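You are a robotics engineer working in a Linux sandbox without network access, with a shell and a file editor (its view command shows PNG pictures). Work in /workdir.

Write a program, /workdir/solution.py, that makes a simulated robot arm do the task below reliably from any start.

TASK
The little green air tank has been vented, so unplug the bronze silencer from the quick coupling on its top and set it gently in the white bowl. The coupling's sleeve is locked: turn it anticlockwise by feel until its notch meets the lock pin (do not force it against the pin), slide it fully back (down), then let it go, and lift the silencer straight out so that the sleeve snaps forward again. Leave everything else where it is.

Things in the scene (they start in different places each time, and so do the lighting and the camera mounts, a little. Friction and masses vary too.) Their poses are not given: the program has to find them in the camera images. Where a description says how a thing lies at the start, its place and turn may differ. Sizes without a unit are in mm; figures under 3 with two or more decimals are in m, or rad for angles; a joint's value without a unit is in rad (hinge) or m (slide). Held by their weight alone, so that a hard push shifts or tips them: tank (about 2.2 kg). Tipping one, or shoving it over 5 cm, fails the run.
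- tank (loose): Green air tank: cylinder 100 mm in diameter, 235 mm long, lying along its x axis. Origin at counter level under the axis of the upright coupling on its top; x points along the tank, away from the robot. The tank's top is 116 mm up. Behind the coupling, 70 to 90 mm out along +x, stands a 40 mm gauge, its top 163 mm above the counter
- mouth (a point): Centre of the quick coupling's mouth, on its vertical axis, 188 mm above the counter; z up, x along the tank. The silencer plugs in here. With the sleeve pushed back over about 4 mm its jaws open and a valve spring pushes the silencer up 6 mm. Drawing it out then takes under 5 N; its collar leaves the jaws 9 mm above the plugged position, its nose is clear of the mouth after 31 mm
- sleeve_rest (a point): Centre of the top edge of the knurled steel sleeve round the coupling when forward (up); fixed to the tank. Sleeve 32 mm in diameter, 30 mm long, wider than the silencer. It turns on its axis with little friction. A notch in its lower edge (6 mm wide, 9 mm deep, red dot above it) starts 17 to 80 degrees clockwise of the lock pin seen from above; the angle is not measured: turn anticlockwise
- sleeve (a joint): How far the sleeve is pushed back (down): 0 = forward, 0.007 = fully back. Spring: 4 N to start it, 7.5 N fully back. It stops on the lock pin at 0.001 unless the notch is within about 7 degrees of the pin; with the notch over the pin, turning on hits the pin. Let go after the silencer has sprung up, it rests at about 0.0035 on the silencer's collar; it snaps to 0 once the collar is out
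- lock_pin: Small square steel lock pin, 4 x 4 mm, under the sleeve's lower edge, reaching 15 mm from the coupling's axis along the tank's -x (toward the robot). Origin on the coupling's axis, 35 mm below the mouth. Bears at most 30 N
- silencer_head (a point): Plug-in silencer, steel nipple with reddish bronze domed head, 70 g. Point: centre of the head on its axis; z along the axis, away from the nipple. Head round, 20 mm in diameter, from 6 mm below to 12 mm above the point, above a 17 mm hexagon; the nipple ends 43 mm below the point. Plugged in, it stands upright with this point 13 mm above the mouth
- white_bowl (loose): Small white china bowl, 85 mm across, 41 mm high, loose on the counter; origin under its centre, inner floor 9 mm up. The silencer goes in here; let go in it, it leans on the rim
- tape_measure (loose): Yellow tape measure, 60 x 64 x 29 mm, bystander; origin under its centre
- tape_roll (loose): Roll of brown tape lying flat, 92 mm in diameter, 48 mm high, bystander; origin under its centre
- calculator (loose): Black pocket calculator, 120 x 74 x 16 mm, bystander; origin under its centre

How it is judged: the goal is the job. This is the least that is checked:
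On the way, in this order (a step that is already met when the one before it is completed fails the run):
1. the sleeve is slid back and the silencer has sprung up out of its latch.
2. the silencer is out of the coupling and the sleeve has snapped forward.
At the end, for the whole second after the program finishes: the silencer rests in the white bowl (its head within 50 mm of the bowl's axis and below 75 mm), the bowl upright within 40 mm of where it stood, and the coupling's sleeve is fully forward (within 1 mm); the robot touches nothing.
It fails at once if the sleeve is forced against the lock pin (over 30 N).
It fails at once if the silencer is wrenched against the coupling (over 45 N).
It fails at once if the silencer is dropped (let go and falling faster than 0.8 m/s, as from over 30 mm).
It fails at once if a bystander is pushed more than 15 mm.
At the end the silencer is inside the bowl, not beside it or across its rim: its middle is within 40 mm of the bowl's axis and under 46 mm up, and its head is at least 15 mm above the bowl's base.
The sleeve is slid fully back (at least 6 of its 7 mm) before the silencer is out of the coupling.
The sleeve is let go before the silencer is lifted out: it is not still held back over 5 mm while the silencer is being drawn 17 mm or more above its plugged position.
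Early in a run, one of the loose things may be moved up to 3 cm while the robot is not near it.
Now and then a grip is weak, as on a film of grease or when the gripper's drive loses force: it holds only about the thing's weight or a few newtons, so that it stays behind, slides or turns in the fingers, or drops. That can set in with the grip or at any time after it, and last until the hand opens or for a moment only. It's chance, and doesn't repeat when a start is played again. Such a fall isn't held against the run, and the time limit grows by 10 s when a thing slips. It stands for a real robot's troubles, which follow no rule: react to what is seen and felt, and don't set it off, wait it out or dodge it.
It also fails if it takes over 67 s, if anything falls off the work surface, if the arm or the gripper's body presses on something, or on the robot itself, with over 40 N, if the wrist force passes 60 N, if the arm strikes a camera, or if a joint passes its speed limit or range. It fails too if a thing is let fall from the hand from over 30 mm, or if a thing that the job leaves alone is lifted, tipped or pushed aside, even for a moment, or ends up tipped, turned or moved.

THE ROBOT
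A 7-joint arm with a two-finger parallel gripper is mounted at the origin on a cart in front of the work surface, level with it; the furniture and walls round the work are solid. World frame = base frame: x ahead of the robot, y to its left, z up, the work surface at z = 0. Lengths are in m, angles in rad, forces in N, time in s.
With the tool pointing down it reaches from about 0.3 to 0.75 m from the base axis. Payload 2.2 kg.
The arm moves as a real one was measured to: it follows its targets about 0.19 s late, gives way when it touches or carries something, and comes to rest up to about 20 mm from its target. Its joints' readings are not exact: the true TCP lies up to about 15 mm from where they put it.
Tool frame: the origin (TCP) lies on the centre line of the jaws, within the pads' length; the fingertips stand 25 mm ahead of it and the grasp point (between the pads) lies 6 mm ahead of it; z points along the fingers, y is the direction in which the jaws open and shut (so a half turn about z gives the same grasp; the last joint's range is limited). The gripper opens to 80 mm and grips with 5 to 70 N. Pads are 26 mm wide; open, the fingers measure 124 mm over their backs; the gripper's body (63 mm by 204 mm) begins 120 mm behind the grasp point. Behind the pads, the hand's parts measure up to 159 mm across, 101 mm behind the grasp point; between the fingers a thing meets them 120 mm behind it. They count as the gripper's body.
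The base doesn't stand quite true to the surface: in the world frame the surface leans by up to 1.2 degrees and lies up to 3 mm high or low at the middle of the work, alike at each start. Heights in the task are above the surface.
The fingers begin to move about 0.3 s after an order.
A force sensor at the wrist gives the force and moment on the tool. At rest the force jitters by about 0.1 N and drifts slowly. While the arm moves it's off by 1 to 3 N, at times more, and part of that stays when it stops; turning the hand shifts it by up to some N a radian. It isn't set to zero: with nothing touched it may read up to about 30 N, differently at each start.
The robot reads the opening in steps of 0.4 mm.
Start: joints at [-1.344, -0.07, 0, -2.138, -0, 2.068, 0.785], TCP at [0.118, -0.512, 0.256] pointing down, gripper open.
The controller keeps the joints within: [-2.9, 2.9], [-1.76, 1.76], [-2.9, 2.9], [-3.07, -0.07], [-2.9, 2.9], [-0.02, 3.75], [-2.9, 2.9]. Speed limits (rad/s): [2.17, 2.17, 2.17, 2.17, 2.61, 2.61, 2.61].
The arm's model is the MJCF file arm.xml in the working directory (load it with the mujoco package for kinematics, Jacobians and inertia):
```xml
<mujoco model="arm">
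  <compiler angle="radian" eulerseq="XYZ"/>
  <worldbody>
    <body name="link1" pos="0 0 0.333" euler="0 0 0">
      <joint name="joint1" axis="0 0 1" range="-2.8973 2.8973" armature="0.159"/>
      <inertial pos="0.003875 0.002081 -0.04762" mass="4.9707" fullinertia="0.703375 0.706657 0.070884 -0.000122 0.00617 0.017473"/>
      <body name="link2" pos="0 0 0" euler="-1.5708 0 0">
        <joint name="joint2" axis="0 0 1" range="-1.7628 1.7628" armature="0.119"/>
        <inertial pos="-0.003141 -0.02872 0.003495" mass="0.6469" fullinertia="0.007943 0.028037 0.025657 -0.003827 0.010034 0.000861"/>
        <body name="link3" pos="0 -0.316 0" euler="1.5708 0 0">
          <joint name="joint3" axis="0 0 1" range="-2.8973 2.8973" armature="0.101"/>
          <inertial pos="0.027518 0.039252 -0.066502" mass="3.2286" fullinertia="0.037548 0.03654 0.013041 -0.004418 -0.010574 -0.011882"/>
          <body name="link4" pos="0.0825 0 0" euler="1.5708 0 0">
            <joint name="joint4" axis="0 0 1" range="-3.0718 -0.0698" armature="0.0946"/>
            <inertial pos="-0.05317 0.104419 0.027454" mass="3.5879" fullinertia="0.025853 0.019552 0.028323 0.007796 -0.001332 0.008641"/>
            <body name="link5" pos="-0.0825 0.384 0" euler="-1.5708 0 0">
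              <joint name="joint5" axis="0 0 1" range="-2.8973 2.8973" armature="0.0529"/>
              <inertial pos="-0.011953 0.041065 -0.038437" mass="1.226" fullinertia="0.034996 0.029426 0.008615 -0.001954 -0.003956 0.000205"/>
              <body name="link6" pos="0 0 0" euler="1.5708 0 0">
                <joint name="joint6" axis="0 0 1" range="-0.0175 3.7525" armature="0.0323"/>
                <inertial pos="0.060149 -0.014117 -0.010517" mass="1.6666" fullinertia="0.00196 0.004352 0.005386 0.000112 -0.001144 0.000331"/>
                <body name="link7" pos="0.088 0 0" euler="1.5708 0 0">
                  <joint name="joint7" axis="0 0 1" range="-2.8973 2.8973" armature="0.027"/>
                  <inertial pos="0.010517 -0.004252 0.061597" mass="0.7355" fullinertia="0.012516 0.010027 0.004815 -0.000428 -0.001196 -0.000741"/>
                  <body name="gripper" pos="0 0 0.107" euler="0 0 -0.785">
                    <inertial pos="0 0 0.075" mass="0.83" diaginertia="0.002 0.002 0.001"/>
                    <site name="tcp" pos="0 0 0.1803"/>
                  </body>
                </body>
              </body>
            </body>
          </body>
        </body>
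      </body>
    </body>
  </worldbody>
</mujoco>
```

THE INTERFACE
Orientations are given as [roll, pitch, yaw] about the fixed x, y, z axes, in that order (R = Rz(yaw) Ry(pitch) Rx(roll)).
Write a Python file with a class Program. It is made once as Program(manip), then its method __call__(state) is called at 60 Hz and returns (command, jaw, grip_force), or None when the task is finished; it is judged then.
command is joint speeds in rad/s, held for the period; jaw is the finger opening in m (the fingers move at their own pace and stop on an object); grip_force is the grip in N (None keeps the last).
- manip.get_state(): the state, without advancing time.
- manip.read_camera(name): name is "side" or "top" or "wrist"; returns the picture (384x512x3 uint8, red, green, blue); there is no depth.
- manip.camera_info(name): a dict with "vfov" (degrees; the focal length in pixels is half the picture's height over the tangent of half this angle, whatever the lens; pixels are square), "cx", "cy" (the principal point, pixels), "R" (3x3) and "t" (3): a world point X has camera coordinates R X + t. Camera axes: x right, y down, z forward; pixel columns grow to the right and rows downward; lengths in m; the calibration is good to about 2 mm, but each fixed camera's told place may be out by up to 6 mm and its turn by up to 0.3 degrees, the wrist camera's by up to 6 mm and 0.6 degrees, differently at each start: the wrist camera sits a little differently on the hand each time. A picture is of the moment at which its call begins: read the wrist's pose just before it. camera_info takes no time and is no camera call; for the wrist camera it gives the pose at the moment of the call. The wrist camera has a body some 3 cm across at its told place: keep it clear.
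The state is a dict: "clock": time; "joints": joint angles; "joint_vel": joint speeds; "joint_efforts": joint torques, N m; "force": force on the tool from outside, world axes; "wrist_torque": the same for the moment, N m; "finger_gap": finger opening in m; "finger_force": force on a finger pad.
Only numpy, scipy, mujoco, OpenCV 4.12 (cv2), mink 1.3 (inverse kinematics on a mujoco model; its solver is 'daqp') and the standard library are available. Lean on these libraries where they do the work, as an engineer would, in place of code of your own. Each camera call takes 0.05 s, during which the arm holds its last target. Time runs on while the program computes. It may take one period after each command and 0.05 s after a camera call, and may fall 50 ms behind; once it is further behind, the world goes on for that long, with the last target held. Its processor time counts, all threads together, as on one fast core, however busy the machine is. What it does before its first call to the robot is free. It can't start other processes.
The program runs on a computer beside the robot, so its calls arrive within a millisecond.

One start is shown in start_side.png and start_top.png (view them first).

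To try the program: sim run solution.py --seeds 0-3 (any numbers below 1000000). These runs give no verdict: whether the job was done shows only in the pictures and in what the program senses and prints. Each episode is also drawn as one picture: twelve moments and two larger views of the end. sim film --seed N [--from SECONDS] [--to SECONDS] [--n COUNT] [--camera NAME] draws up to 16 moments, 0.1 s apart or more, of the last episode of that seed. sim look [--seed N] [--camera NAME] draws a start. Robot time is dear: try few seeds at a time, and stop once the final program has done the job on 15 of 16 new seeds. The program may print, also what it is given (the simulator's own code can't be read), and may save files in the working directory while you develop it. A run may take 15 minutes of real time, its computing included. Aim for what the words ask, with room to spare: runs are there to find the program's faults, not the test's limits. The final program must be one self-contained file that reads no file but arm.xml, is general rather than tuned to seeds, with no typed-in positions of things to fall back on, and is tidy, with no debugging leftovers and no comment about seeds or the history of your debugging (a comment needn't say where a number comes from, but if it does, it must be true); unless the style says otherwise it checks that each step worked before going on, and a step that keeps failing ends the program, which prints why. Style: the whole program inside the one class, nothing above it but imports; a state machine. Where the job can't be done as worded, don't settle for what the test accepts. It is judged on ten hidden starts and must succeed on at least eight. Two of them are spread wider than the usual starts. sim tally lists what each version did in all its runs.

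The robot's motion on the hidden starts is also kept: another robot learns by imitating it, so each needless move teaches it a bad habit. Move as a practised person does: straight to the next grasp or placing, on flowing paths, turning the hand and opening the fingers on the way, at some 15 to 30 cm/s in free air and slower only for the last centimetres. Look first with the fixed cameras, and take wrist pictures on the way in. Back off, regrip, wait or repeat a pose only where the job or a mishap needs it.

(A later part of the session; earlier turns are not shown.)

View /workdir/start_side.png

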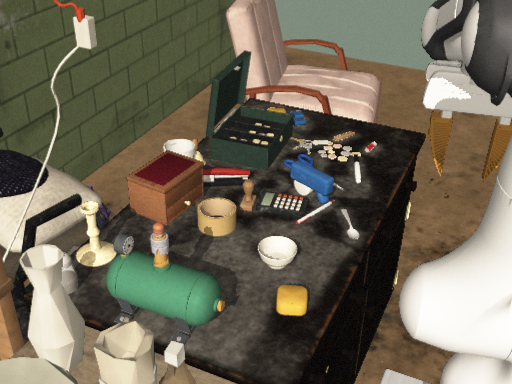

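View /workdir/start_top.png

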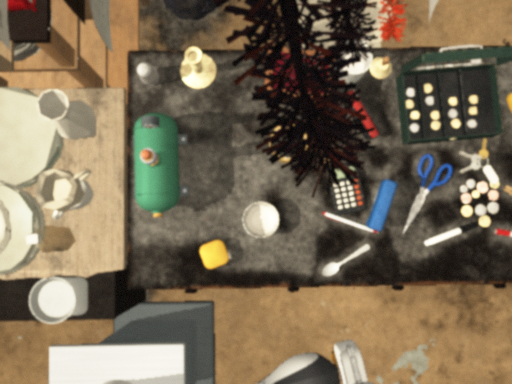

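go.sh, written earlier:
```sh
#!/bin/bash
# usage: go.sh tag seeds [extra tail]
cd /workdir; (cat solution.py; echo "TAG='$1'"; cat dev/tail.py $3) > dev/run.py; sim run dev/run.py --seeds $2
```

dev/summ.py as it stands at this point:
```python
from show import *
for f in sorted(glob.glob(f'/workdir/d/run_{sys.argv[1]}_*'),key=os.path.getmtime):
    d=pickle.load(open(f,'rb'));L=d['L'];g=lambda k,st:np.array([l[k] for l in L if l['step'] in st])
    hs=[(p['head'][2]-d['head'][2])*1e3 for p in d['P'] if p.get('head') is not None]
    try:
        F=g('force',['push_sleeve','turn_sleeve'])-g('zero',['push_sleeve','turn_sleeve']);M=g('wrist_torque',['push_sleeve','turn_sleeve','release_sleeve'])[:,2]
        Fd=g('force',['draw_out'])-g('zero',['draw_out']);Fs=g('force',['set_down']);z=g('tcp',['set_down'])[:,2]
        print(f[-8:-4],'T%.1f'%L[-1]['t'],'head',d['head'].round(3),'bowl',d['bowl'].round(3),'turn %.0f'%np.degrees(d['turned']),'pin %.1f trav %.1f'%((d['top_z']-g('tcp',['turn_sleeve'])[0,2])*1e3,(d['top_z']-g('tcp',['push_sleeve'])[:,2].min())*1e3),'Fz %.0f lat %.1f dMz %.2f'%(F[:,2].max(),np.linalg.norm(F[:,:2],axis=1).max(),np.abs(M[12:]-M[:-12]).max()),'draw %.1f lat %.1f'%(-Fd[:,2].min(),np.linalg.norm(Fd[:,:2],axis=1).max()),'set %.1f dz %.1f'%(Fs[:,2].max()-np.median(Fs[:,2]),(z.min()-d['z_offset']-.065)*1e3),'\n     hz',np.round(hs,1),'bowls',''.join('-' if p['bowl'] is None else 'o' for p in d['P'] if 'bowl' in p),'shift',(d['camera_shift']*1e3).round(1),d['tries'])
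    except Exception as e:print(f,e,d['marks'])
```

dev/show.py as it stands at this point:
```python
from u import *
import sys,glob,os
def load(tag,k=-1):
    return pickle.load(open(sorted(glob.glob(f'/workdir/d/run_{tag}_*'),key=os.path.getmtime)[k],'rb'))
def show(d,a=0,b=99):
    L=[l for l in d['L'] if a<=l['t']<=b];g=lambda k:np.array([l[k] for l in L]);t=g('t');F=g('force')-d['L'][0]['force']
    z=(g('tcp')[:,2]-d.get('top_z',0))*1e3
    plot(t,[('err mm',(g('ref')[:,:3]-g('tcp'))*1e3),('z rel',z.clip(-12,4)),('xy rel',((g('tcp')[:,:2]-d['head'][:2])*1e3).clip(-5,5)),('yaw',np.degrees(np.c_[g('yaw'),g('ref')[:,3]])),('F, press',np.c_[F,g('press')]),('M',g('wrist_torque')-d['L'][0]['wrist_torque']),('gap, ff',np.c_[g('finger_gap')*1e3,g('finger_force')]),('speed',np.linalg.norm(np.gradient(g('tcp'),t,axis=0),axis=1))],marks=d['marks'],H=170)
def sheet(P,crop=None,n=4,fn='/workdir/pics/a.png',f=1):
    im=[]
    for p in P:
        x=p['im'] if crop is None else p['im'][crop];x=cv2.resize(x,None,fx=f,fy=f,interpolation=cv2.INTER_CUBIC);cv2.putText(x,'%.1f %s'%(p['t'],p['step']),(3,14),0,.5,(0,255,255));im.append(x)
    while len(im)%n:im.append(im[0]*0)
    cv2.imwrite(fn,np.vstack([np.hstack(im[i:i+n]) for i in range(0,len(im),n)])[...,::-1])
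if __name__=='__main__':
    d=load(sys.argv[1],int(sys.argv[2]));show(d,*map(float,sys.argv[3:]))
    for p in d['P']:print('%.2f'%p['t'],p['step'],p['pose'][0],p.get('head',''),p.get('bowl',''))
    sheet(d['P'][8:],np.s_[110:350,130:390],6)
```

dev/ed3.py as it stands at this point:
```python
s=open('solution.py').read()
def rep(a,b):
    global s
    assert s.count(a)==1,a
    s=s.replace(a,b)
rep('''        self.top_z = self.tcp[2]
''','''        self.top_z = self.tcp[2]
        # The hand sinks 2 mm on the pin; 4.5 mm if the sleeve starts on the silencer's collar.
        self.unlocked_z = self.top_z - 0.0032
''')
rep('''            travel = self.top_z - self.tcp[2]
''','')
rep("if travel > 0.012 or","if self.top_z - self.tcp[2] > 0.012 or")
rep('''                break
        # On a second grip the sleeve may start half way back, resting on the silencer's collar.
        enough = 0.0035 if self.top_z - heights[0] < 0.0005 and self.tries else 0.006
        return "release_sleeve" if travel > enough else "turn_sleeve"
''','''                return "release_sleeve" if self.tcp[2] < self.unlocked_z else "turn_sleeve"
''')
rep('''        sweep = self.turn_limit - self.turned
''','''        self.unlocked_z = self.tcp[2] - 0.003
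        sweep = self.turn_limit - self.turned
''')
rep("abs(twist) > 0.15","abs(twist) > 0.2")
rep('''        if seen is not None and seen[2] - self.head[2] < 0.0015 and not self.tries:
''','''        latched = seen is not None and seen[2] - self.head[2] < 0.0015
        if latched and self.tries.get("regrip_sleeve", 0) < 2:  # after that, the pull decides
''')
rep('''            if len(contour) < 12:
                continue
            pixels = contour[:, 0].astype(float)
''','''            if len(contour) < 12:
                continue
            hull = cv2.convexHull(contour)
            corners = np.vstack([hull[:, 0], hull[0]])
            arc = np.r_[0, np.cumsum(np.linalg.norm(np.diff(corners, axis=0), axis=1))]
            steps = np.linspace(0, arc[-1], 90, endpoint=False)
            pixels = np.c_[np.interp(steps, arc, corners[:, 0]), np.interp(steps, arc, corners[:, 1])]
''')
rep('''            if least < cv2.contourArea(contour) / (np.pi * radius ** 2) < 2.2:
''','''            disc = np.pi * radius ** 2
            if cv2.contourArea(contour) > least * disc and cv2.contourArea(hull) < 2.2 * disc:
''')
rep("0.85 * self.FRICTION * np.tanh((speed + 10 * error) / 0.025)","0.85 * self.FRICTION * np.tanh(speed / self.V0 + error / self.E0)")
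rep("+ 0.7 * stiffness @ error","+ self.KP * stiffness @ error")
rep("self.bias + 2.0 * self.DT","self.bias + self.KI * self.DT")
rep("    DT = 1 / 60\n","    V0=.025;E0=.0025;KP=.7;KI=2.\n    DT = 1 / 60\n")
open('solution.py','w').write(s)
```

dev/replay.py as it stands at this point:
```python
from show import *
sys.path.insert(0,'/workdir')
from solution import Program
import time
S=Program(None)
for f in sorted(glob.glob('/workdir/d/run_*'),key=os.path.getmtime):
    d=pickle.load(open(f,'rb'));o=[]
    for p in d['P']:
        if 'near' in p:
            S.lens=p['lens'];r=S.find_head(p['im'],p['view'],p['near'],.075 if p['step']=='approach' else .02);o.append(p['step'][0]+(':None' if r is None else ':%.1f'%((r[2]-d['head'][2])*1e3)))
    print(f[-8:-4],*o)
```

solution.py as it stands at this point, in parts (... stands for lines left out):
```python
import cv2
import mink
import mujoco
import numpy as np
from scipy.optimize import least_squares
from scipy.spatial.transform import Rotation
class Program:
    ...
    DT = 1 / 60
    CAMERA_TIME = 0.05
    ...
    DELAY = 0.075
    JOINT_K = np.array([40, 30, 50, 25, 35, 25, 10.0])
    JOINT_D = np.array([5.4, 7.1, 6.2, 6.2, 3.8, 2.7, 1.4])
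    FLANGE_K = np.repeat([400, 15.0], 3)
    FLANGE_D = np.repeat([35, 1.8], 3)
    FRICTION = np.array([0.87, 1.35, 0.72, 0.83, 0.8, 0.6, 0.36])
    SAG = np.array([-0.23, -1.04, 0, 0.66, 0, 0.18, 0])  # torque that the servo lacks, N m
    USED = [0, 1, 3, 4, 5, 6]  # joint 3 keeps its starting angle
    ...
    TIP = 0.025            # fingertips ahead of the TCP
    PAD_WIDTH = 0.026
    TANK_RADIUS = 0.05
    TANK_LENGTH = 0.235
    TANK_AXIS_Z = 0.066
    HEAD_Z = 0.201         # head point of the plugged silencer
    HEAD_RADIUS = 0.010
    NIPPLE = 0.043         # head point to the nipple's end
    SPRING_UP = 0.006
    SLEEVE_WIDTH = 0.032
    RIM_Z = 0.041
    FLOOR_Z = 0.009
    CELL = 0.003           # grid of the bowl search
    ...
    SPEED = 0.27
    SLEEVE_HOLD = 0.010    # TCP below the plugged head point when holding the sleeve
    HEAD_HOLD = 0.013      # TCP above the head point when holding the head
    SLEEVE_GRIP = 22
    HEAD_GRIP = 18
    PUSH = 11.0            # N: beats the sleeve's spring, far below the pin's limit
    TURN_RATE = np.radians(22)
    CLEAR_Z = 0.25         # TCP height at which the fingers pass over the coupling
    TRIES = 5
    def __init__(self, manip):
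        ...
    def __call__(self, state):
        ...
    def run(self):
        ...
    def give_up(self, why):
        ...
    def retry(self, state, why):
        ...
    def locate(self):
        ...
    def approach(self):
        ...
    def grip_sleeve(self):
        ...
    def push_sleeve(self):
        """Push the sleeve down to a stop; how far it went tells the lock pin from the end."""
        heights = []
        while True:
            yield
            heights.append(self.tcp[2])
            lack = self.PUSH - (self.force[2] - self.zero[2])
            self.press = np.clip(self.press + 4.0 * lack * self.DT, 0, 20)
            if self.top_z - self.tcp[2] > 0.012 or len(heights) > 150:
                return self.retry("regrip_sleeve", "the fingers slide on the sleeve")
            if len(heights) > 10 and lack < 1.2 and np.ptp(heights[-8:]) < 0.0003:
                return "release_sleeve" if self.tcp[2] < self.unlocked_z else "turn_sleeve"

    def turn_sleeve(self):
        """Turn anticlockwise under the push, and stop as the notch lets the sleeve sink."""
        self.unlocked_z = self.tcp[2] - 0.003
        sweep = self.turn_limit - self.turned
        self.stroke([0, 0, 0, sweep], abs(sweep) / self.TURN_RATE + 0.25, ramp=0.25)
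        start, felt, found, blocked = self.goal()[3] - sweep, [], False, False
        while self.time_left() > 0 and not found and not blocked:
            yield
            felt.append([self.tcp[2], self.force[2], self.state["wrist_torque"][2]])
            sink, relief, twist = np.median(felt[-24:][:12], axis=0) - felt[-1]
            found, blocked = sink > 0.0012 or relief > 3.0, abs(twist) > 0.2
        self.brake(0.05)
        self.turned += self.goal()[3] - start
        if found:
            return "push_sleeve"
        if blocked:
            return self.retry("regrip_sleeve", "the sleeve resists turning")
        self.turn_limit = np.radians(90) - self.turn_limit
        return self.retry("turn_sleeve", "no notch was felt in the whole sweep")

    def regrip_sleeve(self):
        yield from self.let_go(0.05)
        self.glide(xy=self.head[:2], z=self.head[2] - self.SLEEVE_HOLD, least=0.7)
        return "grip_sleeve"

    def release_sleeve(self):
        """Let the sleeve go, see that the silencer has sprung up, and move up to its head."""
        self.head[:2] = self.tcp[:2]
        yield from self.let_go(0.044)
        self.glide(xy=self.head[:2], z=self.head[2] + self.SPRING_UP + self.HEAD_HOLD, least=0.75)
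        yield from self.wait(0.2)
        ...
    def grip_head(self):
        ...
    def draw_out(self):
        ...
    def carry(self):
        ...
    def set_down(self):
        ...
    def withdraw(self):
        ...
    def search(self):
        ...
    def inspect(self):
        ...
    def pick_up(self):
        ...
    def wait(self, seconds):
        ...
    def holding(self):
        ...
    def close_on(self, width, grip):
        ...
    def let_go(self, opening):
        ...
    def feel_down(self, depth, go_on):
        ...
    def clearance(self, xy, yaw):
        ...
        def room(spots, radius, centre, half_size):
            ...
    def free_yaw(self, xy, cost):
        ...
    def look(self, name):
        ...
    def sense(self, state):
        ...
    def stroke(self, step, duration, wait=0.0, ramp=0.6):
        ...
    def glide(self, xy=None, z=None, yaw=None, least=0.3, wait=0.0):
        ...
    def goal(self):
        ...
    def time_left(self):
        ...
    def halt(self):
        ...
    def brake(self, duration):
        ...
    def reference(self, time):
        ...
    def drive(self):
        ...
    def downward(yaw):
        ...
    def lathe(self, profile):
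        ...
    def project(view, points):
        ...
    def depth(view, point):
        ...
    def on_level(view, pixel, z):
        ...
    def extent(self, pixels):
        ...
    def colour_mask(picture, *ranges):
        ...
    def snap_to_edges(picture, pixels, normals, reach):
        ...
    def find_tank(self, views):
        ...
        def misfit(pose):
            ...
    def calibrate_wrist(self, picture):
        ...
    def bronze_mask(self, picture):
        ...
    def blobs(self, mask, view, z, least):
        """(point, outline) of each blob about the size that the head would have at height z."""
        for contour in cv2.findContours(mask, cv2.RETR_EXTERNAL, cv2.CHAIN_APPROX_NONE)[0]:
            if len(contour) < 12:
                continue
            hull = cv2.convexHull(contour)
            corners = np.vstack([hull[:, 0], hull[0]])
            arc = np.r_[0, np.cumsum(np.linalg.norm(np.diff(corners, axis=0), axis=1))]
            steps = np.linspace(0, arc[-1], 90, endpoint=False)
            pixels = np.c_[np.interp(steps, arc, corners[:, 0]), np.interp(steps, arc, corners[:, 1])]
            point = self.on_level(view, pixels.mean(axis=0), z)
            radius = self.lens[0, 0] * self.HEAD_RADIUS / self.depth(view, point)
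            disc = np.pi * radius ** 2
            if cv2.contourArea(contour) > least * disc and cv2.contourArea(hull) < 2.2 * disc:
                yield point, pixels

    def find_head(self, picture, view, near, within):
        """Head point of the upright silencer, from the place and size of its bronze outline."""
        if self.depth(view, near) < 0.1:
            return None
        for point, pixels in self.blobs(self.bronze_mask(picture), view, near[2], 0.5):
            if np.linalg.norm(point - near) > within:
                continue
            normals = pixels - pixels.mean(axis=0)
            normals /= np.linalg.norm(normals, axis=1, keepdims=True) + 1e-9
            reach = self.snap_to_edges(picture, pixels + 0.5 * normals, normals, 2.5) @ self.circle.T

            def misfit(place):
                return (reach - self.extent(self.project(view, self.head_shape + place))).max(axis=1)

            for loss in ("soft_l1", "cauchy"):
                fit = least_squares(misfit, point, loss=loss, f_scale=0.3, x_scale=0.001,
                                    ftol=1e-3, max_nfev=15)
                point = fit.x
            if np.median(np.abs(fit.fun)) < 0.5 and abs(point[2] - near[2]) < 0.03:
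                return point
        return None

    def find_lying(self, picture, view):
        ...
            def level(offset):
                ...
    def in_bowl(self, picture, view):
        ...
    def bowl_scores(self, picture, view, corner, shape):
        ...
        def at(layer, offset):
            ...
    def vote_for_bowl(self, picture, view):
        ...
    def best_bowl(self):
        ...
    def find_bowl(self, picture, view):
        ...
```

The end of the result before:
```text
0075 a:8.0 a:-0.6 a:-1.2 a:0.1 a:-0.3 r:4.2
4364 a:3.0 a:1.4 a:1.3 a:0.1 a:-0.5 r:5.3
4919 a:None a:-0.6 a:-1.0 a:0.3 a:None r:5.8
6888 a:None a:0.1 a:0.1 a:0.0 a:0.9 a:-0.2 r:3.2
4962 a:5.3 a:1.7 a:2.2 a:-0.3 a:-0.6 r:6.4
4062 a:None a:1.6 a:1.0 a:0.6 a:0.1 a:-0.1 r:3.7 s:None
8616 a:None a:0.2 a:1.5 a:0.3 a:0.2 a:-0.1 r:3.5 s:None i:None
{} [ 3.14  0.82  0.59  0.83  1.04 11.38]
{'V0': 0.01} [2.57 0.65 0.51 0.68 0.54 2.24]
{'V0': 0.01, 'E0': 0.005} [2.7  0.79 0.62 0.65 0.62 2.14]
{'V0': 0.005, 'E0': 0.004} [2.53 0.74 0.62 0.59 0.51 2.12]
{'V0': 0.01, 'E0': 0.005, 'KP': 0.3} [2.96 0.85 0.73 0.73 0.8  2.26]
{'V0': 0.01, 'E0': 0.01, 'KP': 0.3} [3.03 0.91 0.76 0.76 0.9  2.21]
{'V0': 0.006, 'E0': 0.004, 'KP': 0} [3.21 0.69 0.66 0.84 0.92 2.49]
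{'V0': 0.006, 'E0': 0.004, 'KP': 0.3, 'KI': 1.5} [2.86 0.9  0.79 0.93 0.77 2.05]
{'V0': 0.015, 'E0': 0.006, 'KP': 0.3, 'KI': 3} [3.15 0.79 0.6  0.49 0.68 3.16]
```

```bash
cd /workdir; sed -i '/^    V0=.025/d; s/self\.V0/0.008/; s/self\.E0/0.003/; s/self\.KP/0.7/; s/self\.KI/2.0/' solution.py; cat > dev/masks.py <<'E'
from show import *
sys.path.insert(0,'/workdir')
from solution import Program
S=Program(None);T=[]
for f in sorted(glob.glob('/workdir/d/run_'+sys.argv[1]+'*'),key=os.path.getmtime):
    d=pickle.load(open(f,'rb'));P=[p for p in d['P'] if 'near' in p and p['step'] in('approach','release_sleeve')][-4:]
    for p in P:
        u,v=np.int32(S.project(p['view'],d['head']));m=S.bronze_mask(p['im']);x=cv2.resize(p['im'][v-40:v+40,u-40:u+40],None,fx=3,fy=3,interpolation=cv2.INTER_CUBIC)
        cv2.drawContours(x,cv2.findContours(cv2.resize(m[v-40:v+40,u-40:u+40],None,fx=3,fy=3,interpolation=0),cv2.RETR_LIST,1)[0],-1,(0,255,255));T.append(x)
while len(T)%8:T.append(T[0]*0)
cv2.imwrite('/workdir/pics/a.png',np.vstack([np.hstack(T[i:i+8]) for i in range(0,len(T),8)])[...,::-1])
E
python dev/masks.py ''
```

View /workdir/pics/a.png

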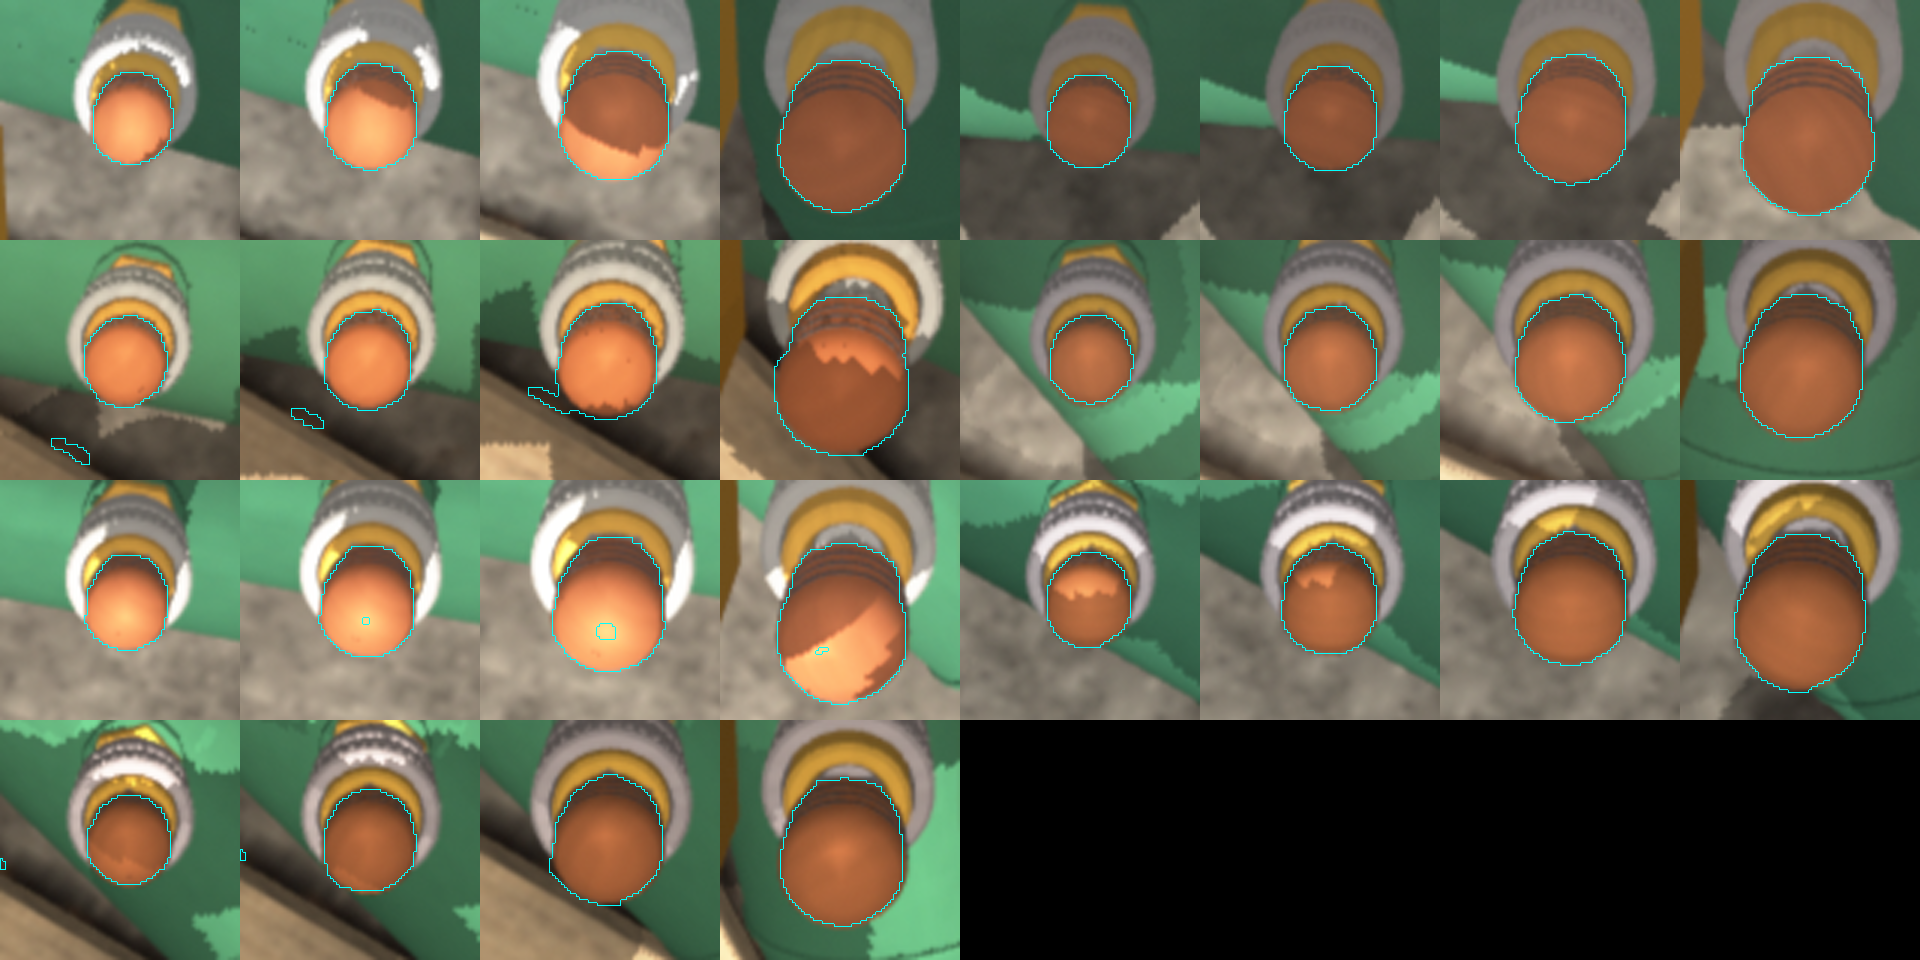

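```bash
cd /workdir; cat > dev/ed4.py <<'E'
s=open('solution.py').read()
def rep(a,b):
    global s
    assert s.count(a)==1,a
    s=s.replace(a,b)
a=s.index("            hull = cv2.convexHull");b=s.index("            point = self.on_level(view, pixels.mean")
s=s[:a]+"            pixels = contour[:, 0].astype(float)\n"+s[b:]
rep('''            disc = np.pi * radius ** 2
            if cv2.contourArea(contour) > least * disc and cv2.contourArea(hull) < 2.2 * disc:
''','''            if least < cv2.contourArea(contour) / (np.pi * radius ** 2) < 2.2:
''')
rep('''        for point, pixels in self.blobs(self.bronze_mask(picture), view, near[2], 0.5):
''','''        radius = self.lens[0, 0] * self.HEAD_RADIUS / self.depth(view, near)
        mask = self.bronze_mask(picture)
        cv2.fillPoly(mask, cv2.findContours(mask, cv2.RETR_EXTERNAL, cv2.CHAIN_APPROX_SIMPLE)[0], 255)
        disc = cv2.getStructuringElement(cv2.MORPH_ELLIPSE, (int(radius) | 1,) * 2)
        for point, pixels in self.blobs(cv2.morphologyEx(mask, cv2.MORPH_OPEN, disc), view, near[2], 0.5):
''')
rep("np.median(np.abs(fit.fun)) < 0.5 and","np.median(np.abs(fit.fun)) < 0.04 * radius and")
open('solution.py','w').write(s)
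E
python dev/ed4.py; python dev/replay.py
cat > dev/weak.py <<'E'

_Log = Program
class Program(_Log):
    t1=t2=None
    def __call__(s, st):
        r=super().__call__(st)
        if r is None: return r
        # loosen the fingers part way through the first turn, and again during the first draw
        if s.t1 is None and s.step=='turn_sleeve': s.t1=s.now+W1
        if s.t2 is None and s.step=='draw_out': s.t2=s.now+W2
        if s.t1 is not None and s.now>s.t1 and not s.tries.get('regrip_sleeve'): return r[0],0.0318,5
        if s.t2 is not None and s.t2<s.now<s.t2+.3: return r[0],0.022,r[2]
        return r
E
(echo "W1=0.2;W2=0.1"; cat dev/weak.py) > dev/x.py; dev/go.sh d 7-8 dev/x.py; python dev/summ.py d; python dev/show.py d -1 3 22
```

View /workdir/pics/p.png

```text
0075 a:7.5 a:-7.3 a:-1.9 a:-0.5 a:-0.4 r:4.3
4364 a:2.7 a:1.1 a:1.2 a:0.2 a:-0.6 r:5.1
4919 a:-0.7 a:-0.9 a:-1.3 a:0.4 a:0.1 r:5.4
6888 a:3.2 a:-1.8 a:-0.2 a:-0.1 a:0.6 a:-0.3 r:3.1
4962 a:4.1 a:1.7 a:1.5 a:-0.6 a:-0.7 r:7.2
4062 a:None a:0.3 a:0.6 a:0.8 a:0.1 a:-0.2 r:3.8 s:None
8616 a:6.7 a:0.1 a:1.1 a:0.4 a:-0.1 a:-0.4 r:3.6 s:None i:None
seed 7: ran (21.23 s, 0.05 s of it while the program computed)
  peaks (forces smoothed over 0.04 s; joint_speed as a share of its limit): {'wrist_N': 12.58, 'joint_speed': 0.28}
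  printed:
    5.8 s: the fingers slide on the sleeve; going to 'regrip_sleeve'
    12.1 s: the silencer slipped out of the fingers; going to 'search'
    locate@0.0 approach@0.3 grip_sleeve@3.7 push_sleeve@4.6 turn_sleeve@5.0 push_sleeve@5.3 regrip_sleeve@5.8 grip_sleeve@6.2 push_sleeve@7.2 turn_sleeve@7.7 push_sleeve@9.4 release_sleeve@9.6 grip_head@10.3 draw_out@11.2 carry@12.0 search@12.1 grip_head@13.0 draw_out@14.2 carry@14.9 set_down@16.6 withdraw@18.7 None@19.9 head [ 0.6   -0.138  0.216] turned 40
seed 8: ran (22.42 s, 0.06 s of it while the program computed)
  peaks (forces smoothed over 0.04 s; joint_speed as a share of its limit): {'wrist_N': 12.39, 'joint_speed': 0.32}
  printed:
    5.7 s: the fingers slide on the sleeve; going to 'regrip_sleeve'
    13.7 s: the silencer slipped out of the fingers; going to 'search'
    locate@0.0 approach@0.3 grip_sleeve@3.6 push_sleeve@4.5 turn_sleeve@4.9 push_sleeve@5.2 turn_sleeve@5.4 push_sleeve@5.5 regrip_sleeve@5.7 grip_sleeve@6.1 push_sleeve@7.2 turn_sleeve@7.6 push_sleeve@11.0 release_sleeve@11.2 grip_head@12.0 draw_out@12.8 carry@13.6 search@13.7 grip_head@14.6 draw_out@15.8 carry@16.5 set_down@18.1 withdraw@19.9 None@21.1 head [ 0.42  -0.179  0.217] turned 77
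seed 7 drawn, picture: /workdir/pics/film_14_7.png
seed 8 drawn, picture: /workdir/pics/film_14_8.png
2 run
9446 T19.8 head [ 0.6   -0.138  0.216] bowl [ 0.419 -0.451] turn 40 pin 2.1 trav 11.8 Fz 17 lat 4.3 dMz 0.08 draw 1.8 lat 1.3 set 7.0 dz -4.5 
     hz [ 4.7  0.1 -0.1 -0.2 -0.5  5.   8.5] bowls --oooo shift [-1.5  1.  -1.4] {'regrip_sleeve': 1, 'search': 1}
8374 T21.0 head [ 0.42  -0.179  0.217] bowl [ 0.444 -0.43 ] turn 77 pin 1.6 trav 11.4 Fz 15 lat 5.3 dMz 0.09 draw 1.7 lat 1.5 set 6.9 dz -4.8 
     hz [ 0.6  0.6  1.6  1.5 -0.9  4.2  7.9] bowls ooooo shift [-1.9  1.8 -0.2] {'regrip_sleeve': 1, 'search': 1}
0.10 locate [ 0.1176 -0.5097  0.2515]  
0.20 locate [ 0.1178 -0.5105  0.2516]  
0.30 locate [ 0.1177 -0.5102  0.2518]  
0.90 approach [ 0.1486 -0.4734  0.2611]  
1.17 approach [ 0.1938 -0.4201  0.2762]  
1.43 approach [ 0.2424 -0.3662  0.2885]  
1.70 approach [ 0.2902 -0.3124  0.2916]  
1.97 approach [ 0.3379 -0.2579  0.2915]  
2.23 approach [ 0.3846 -0.2068  0.2902] None 
2.50 approach [ 0.4102 -0.1812  0.2903] [ 0.4181 -0.1818  0.2173] 
2.77 approach [ 0.4126 -0.1792  0.2906] [ 0.4182 -0.1819  0.2173] 
3.03 approach [ 0.4191 -0.1821  0.2792] [ 0.4183 -0.1824  0.2184] 
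3.30 approach [ 0.4191 -0.1821  0.253 ] [ 0.4186 -0.1823  0.2183] 
3.57 approach [ 0.4187 -0.1819  0.2244] [ 0.4184 -0.1812  0.2158] 
11.97 release_sleeve [ 0.4214 -0.1794  0.2042] [ 0.4194 -0.1789  0.2209] 
14.62 search [ 0.4207 -0.1848  0.2978] [ 0.4191 -0.1813  0.2246] 
16.77 carry [ 0.4186 -0.1794  0.2911]  [ 0.446  -0.4245]
17.22 carry [ 0.4308 -0.2537  0.2978]  [ 0.4445 -0.4275]
17.67 carry [ 0.4411 -0.3751  0.2975]  [ 0.443  -0.4305]
18.12 carry [ 0.4448 -0.4297  0.2233]  [ 0.444  -0.4295]
21.07 withdraw [ 0.4452 -0.4312  0.1756]  [ 0.4434 -0.4283]
```

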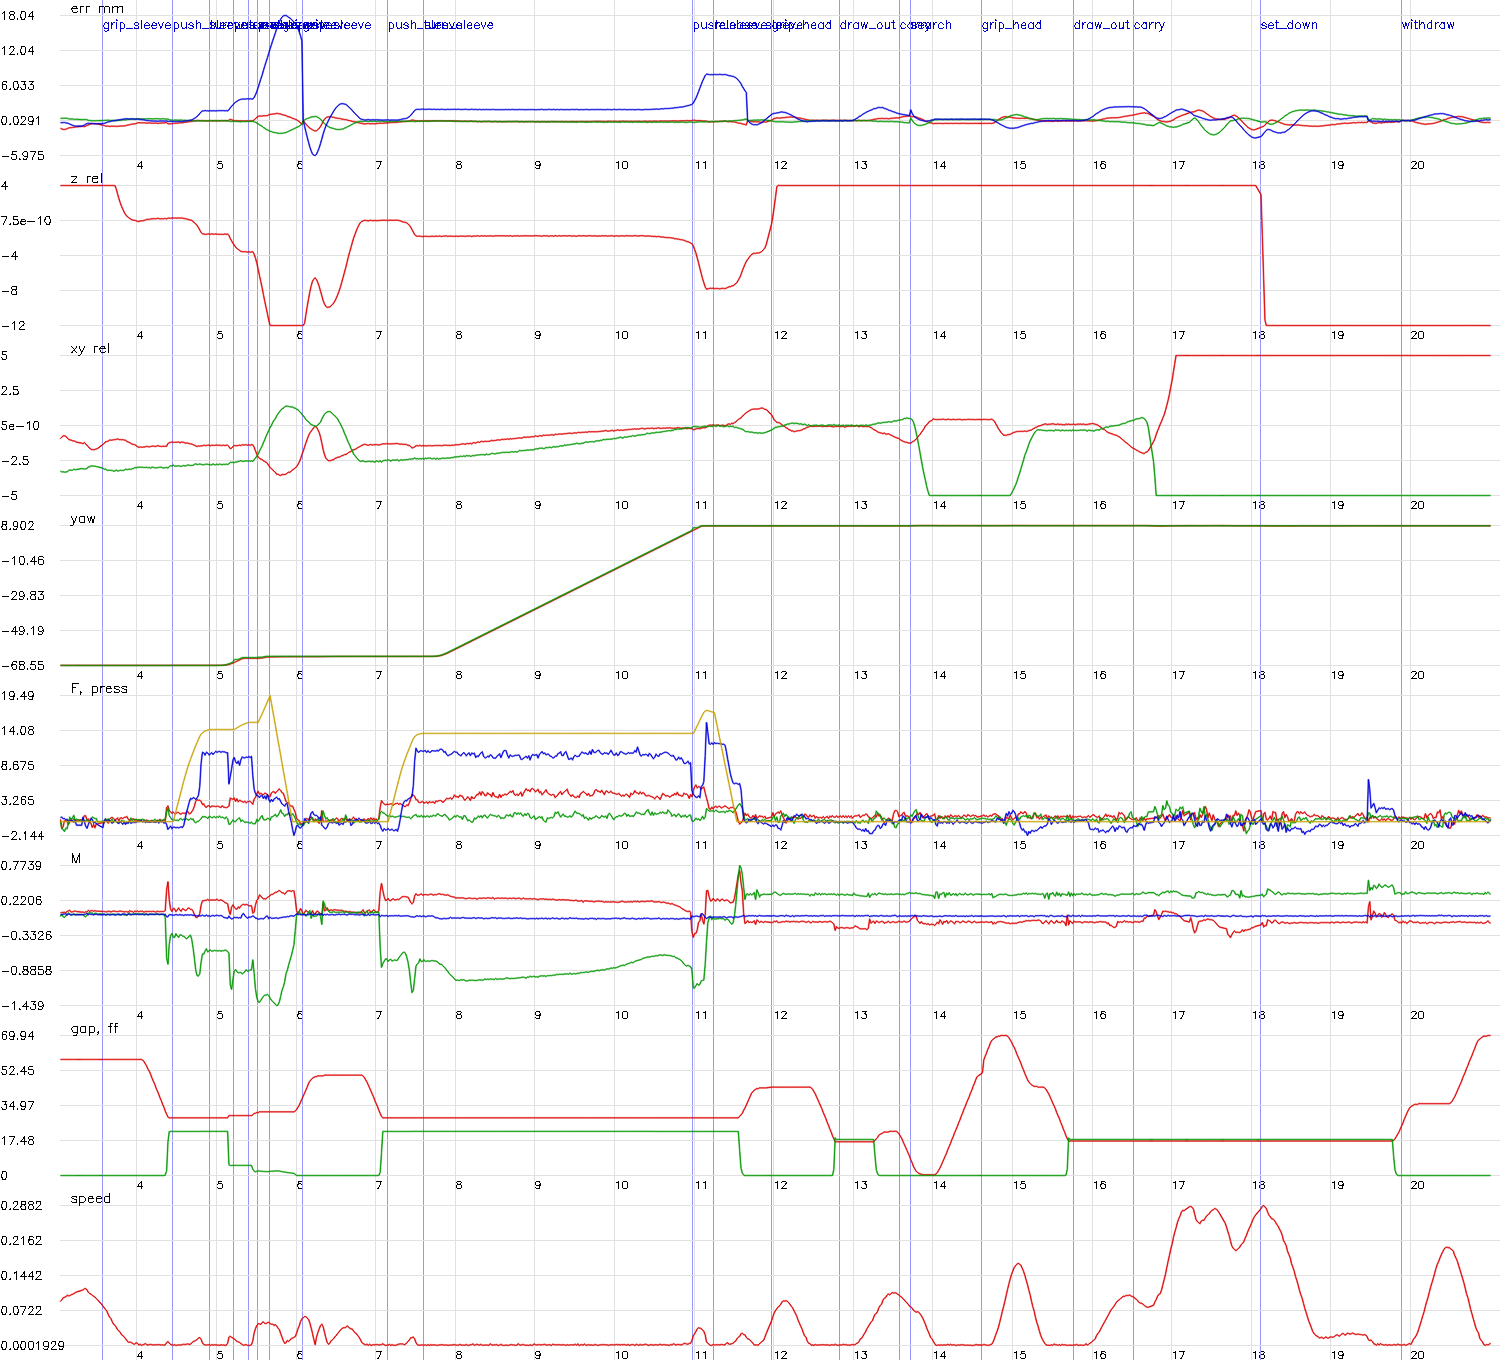

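```bash
cd /workdir; cat > dev/fp.py <<'E'
from show import *
sys.path.insert(0,'/workdir')
from solution import Program
S=Program(None);T=[];n=0
for f in sorted(glob.glob('/workdir/d/run_*'),key=os.path.getmtime):
    d=pickle.load(open(f,'rb'));S.z_offset=d['z_offset']
    for p in d['P']:
        if p['name']!='wrist':continue
        S.lens=p['lens'];n+=1
        for pt,h in S.find_lying(p['im'],p['view']):
            u,v=np.int32(S.project(p['view'],pt));im=cv2.copyMakeBorder(p['im'],45,45,45,45,0);x=cv2.resize(im[v:v+90,u:u+90],None,fx=2,fy=2)
            e=(S.project(p['view'],pt+.05*np.array([np.cos(h),np.sin(h),0]))-[u,v]+45)*2;cv2.circle(x,np.int32(e),3,(0,255,255));cv2.putText(x,f"{f[-8:-4]} {p['step'][:7]}",(2,12),0,.4,(0,255,0));T.append(x)
print(n,len(T));T=T[:80]
while len(T)%10:T.append(T[0]*0)
cv2.imwrite('/workdir/pics/a.png',np.vstack([np.hstack(T[i:i+10]) for i in range(0,len(T),10)])[...,::-1])
E
python dev/fp.py
```

View /workdir/pics/a.png

```text
187 74
```

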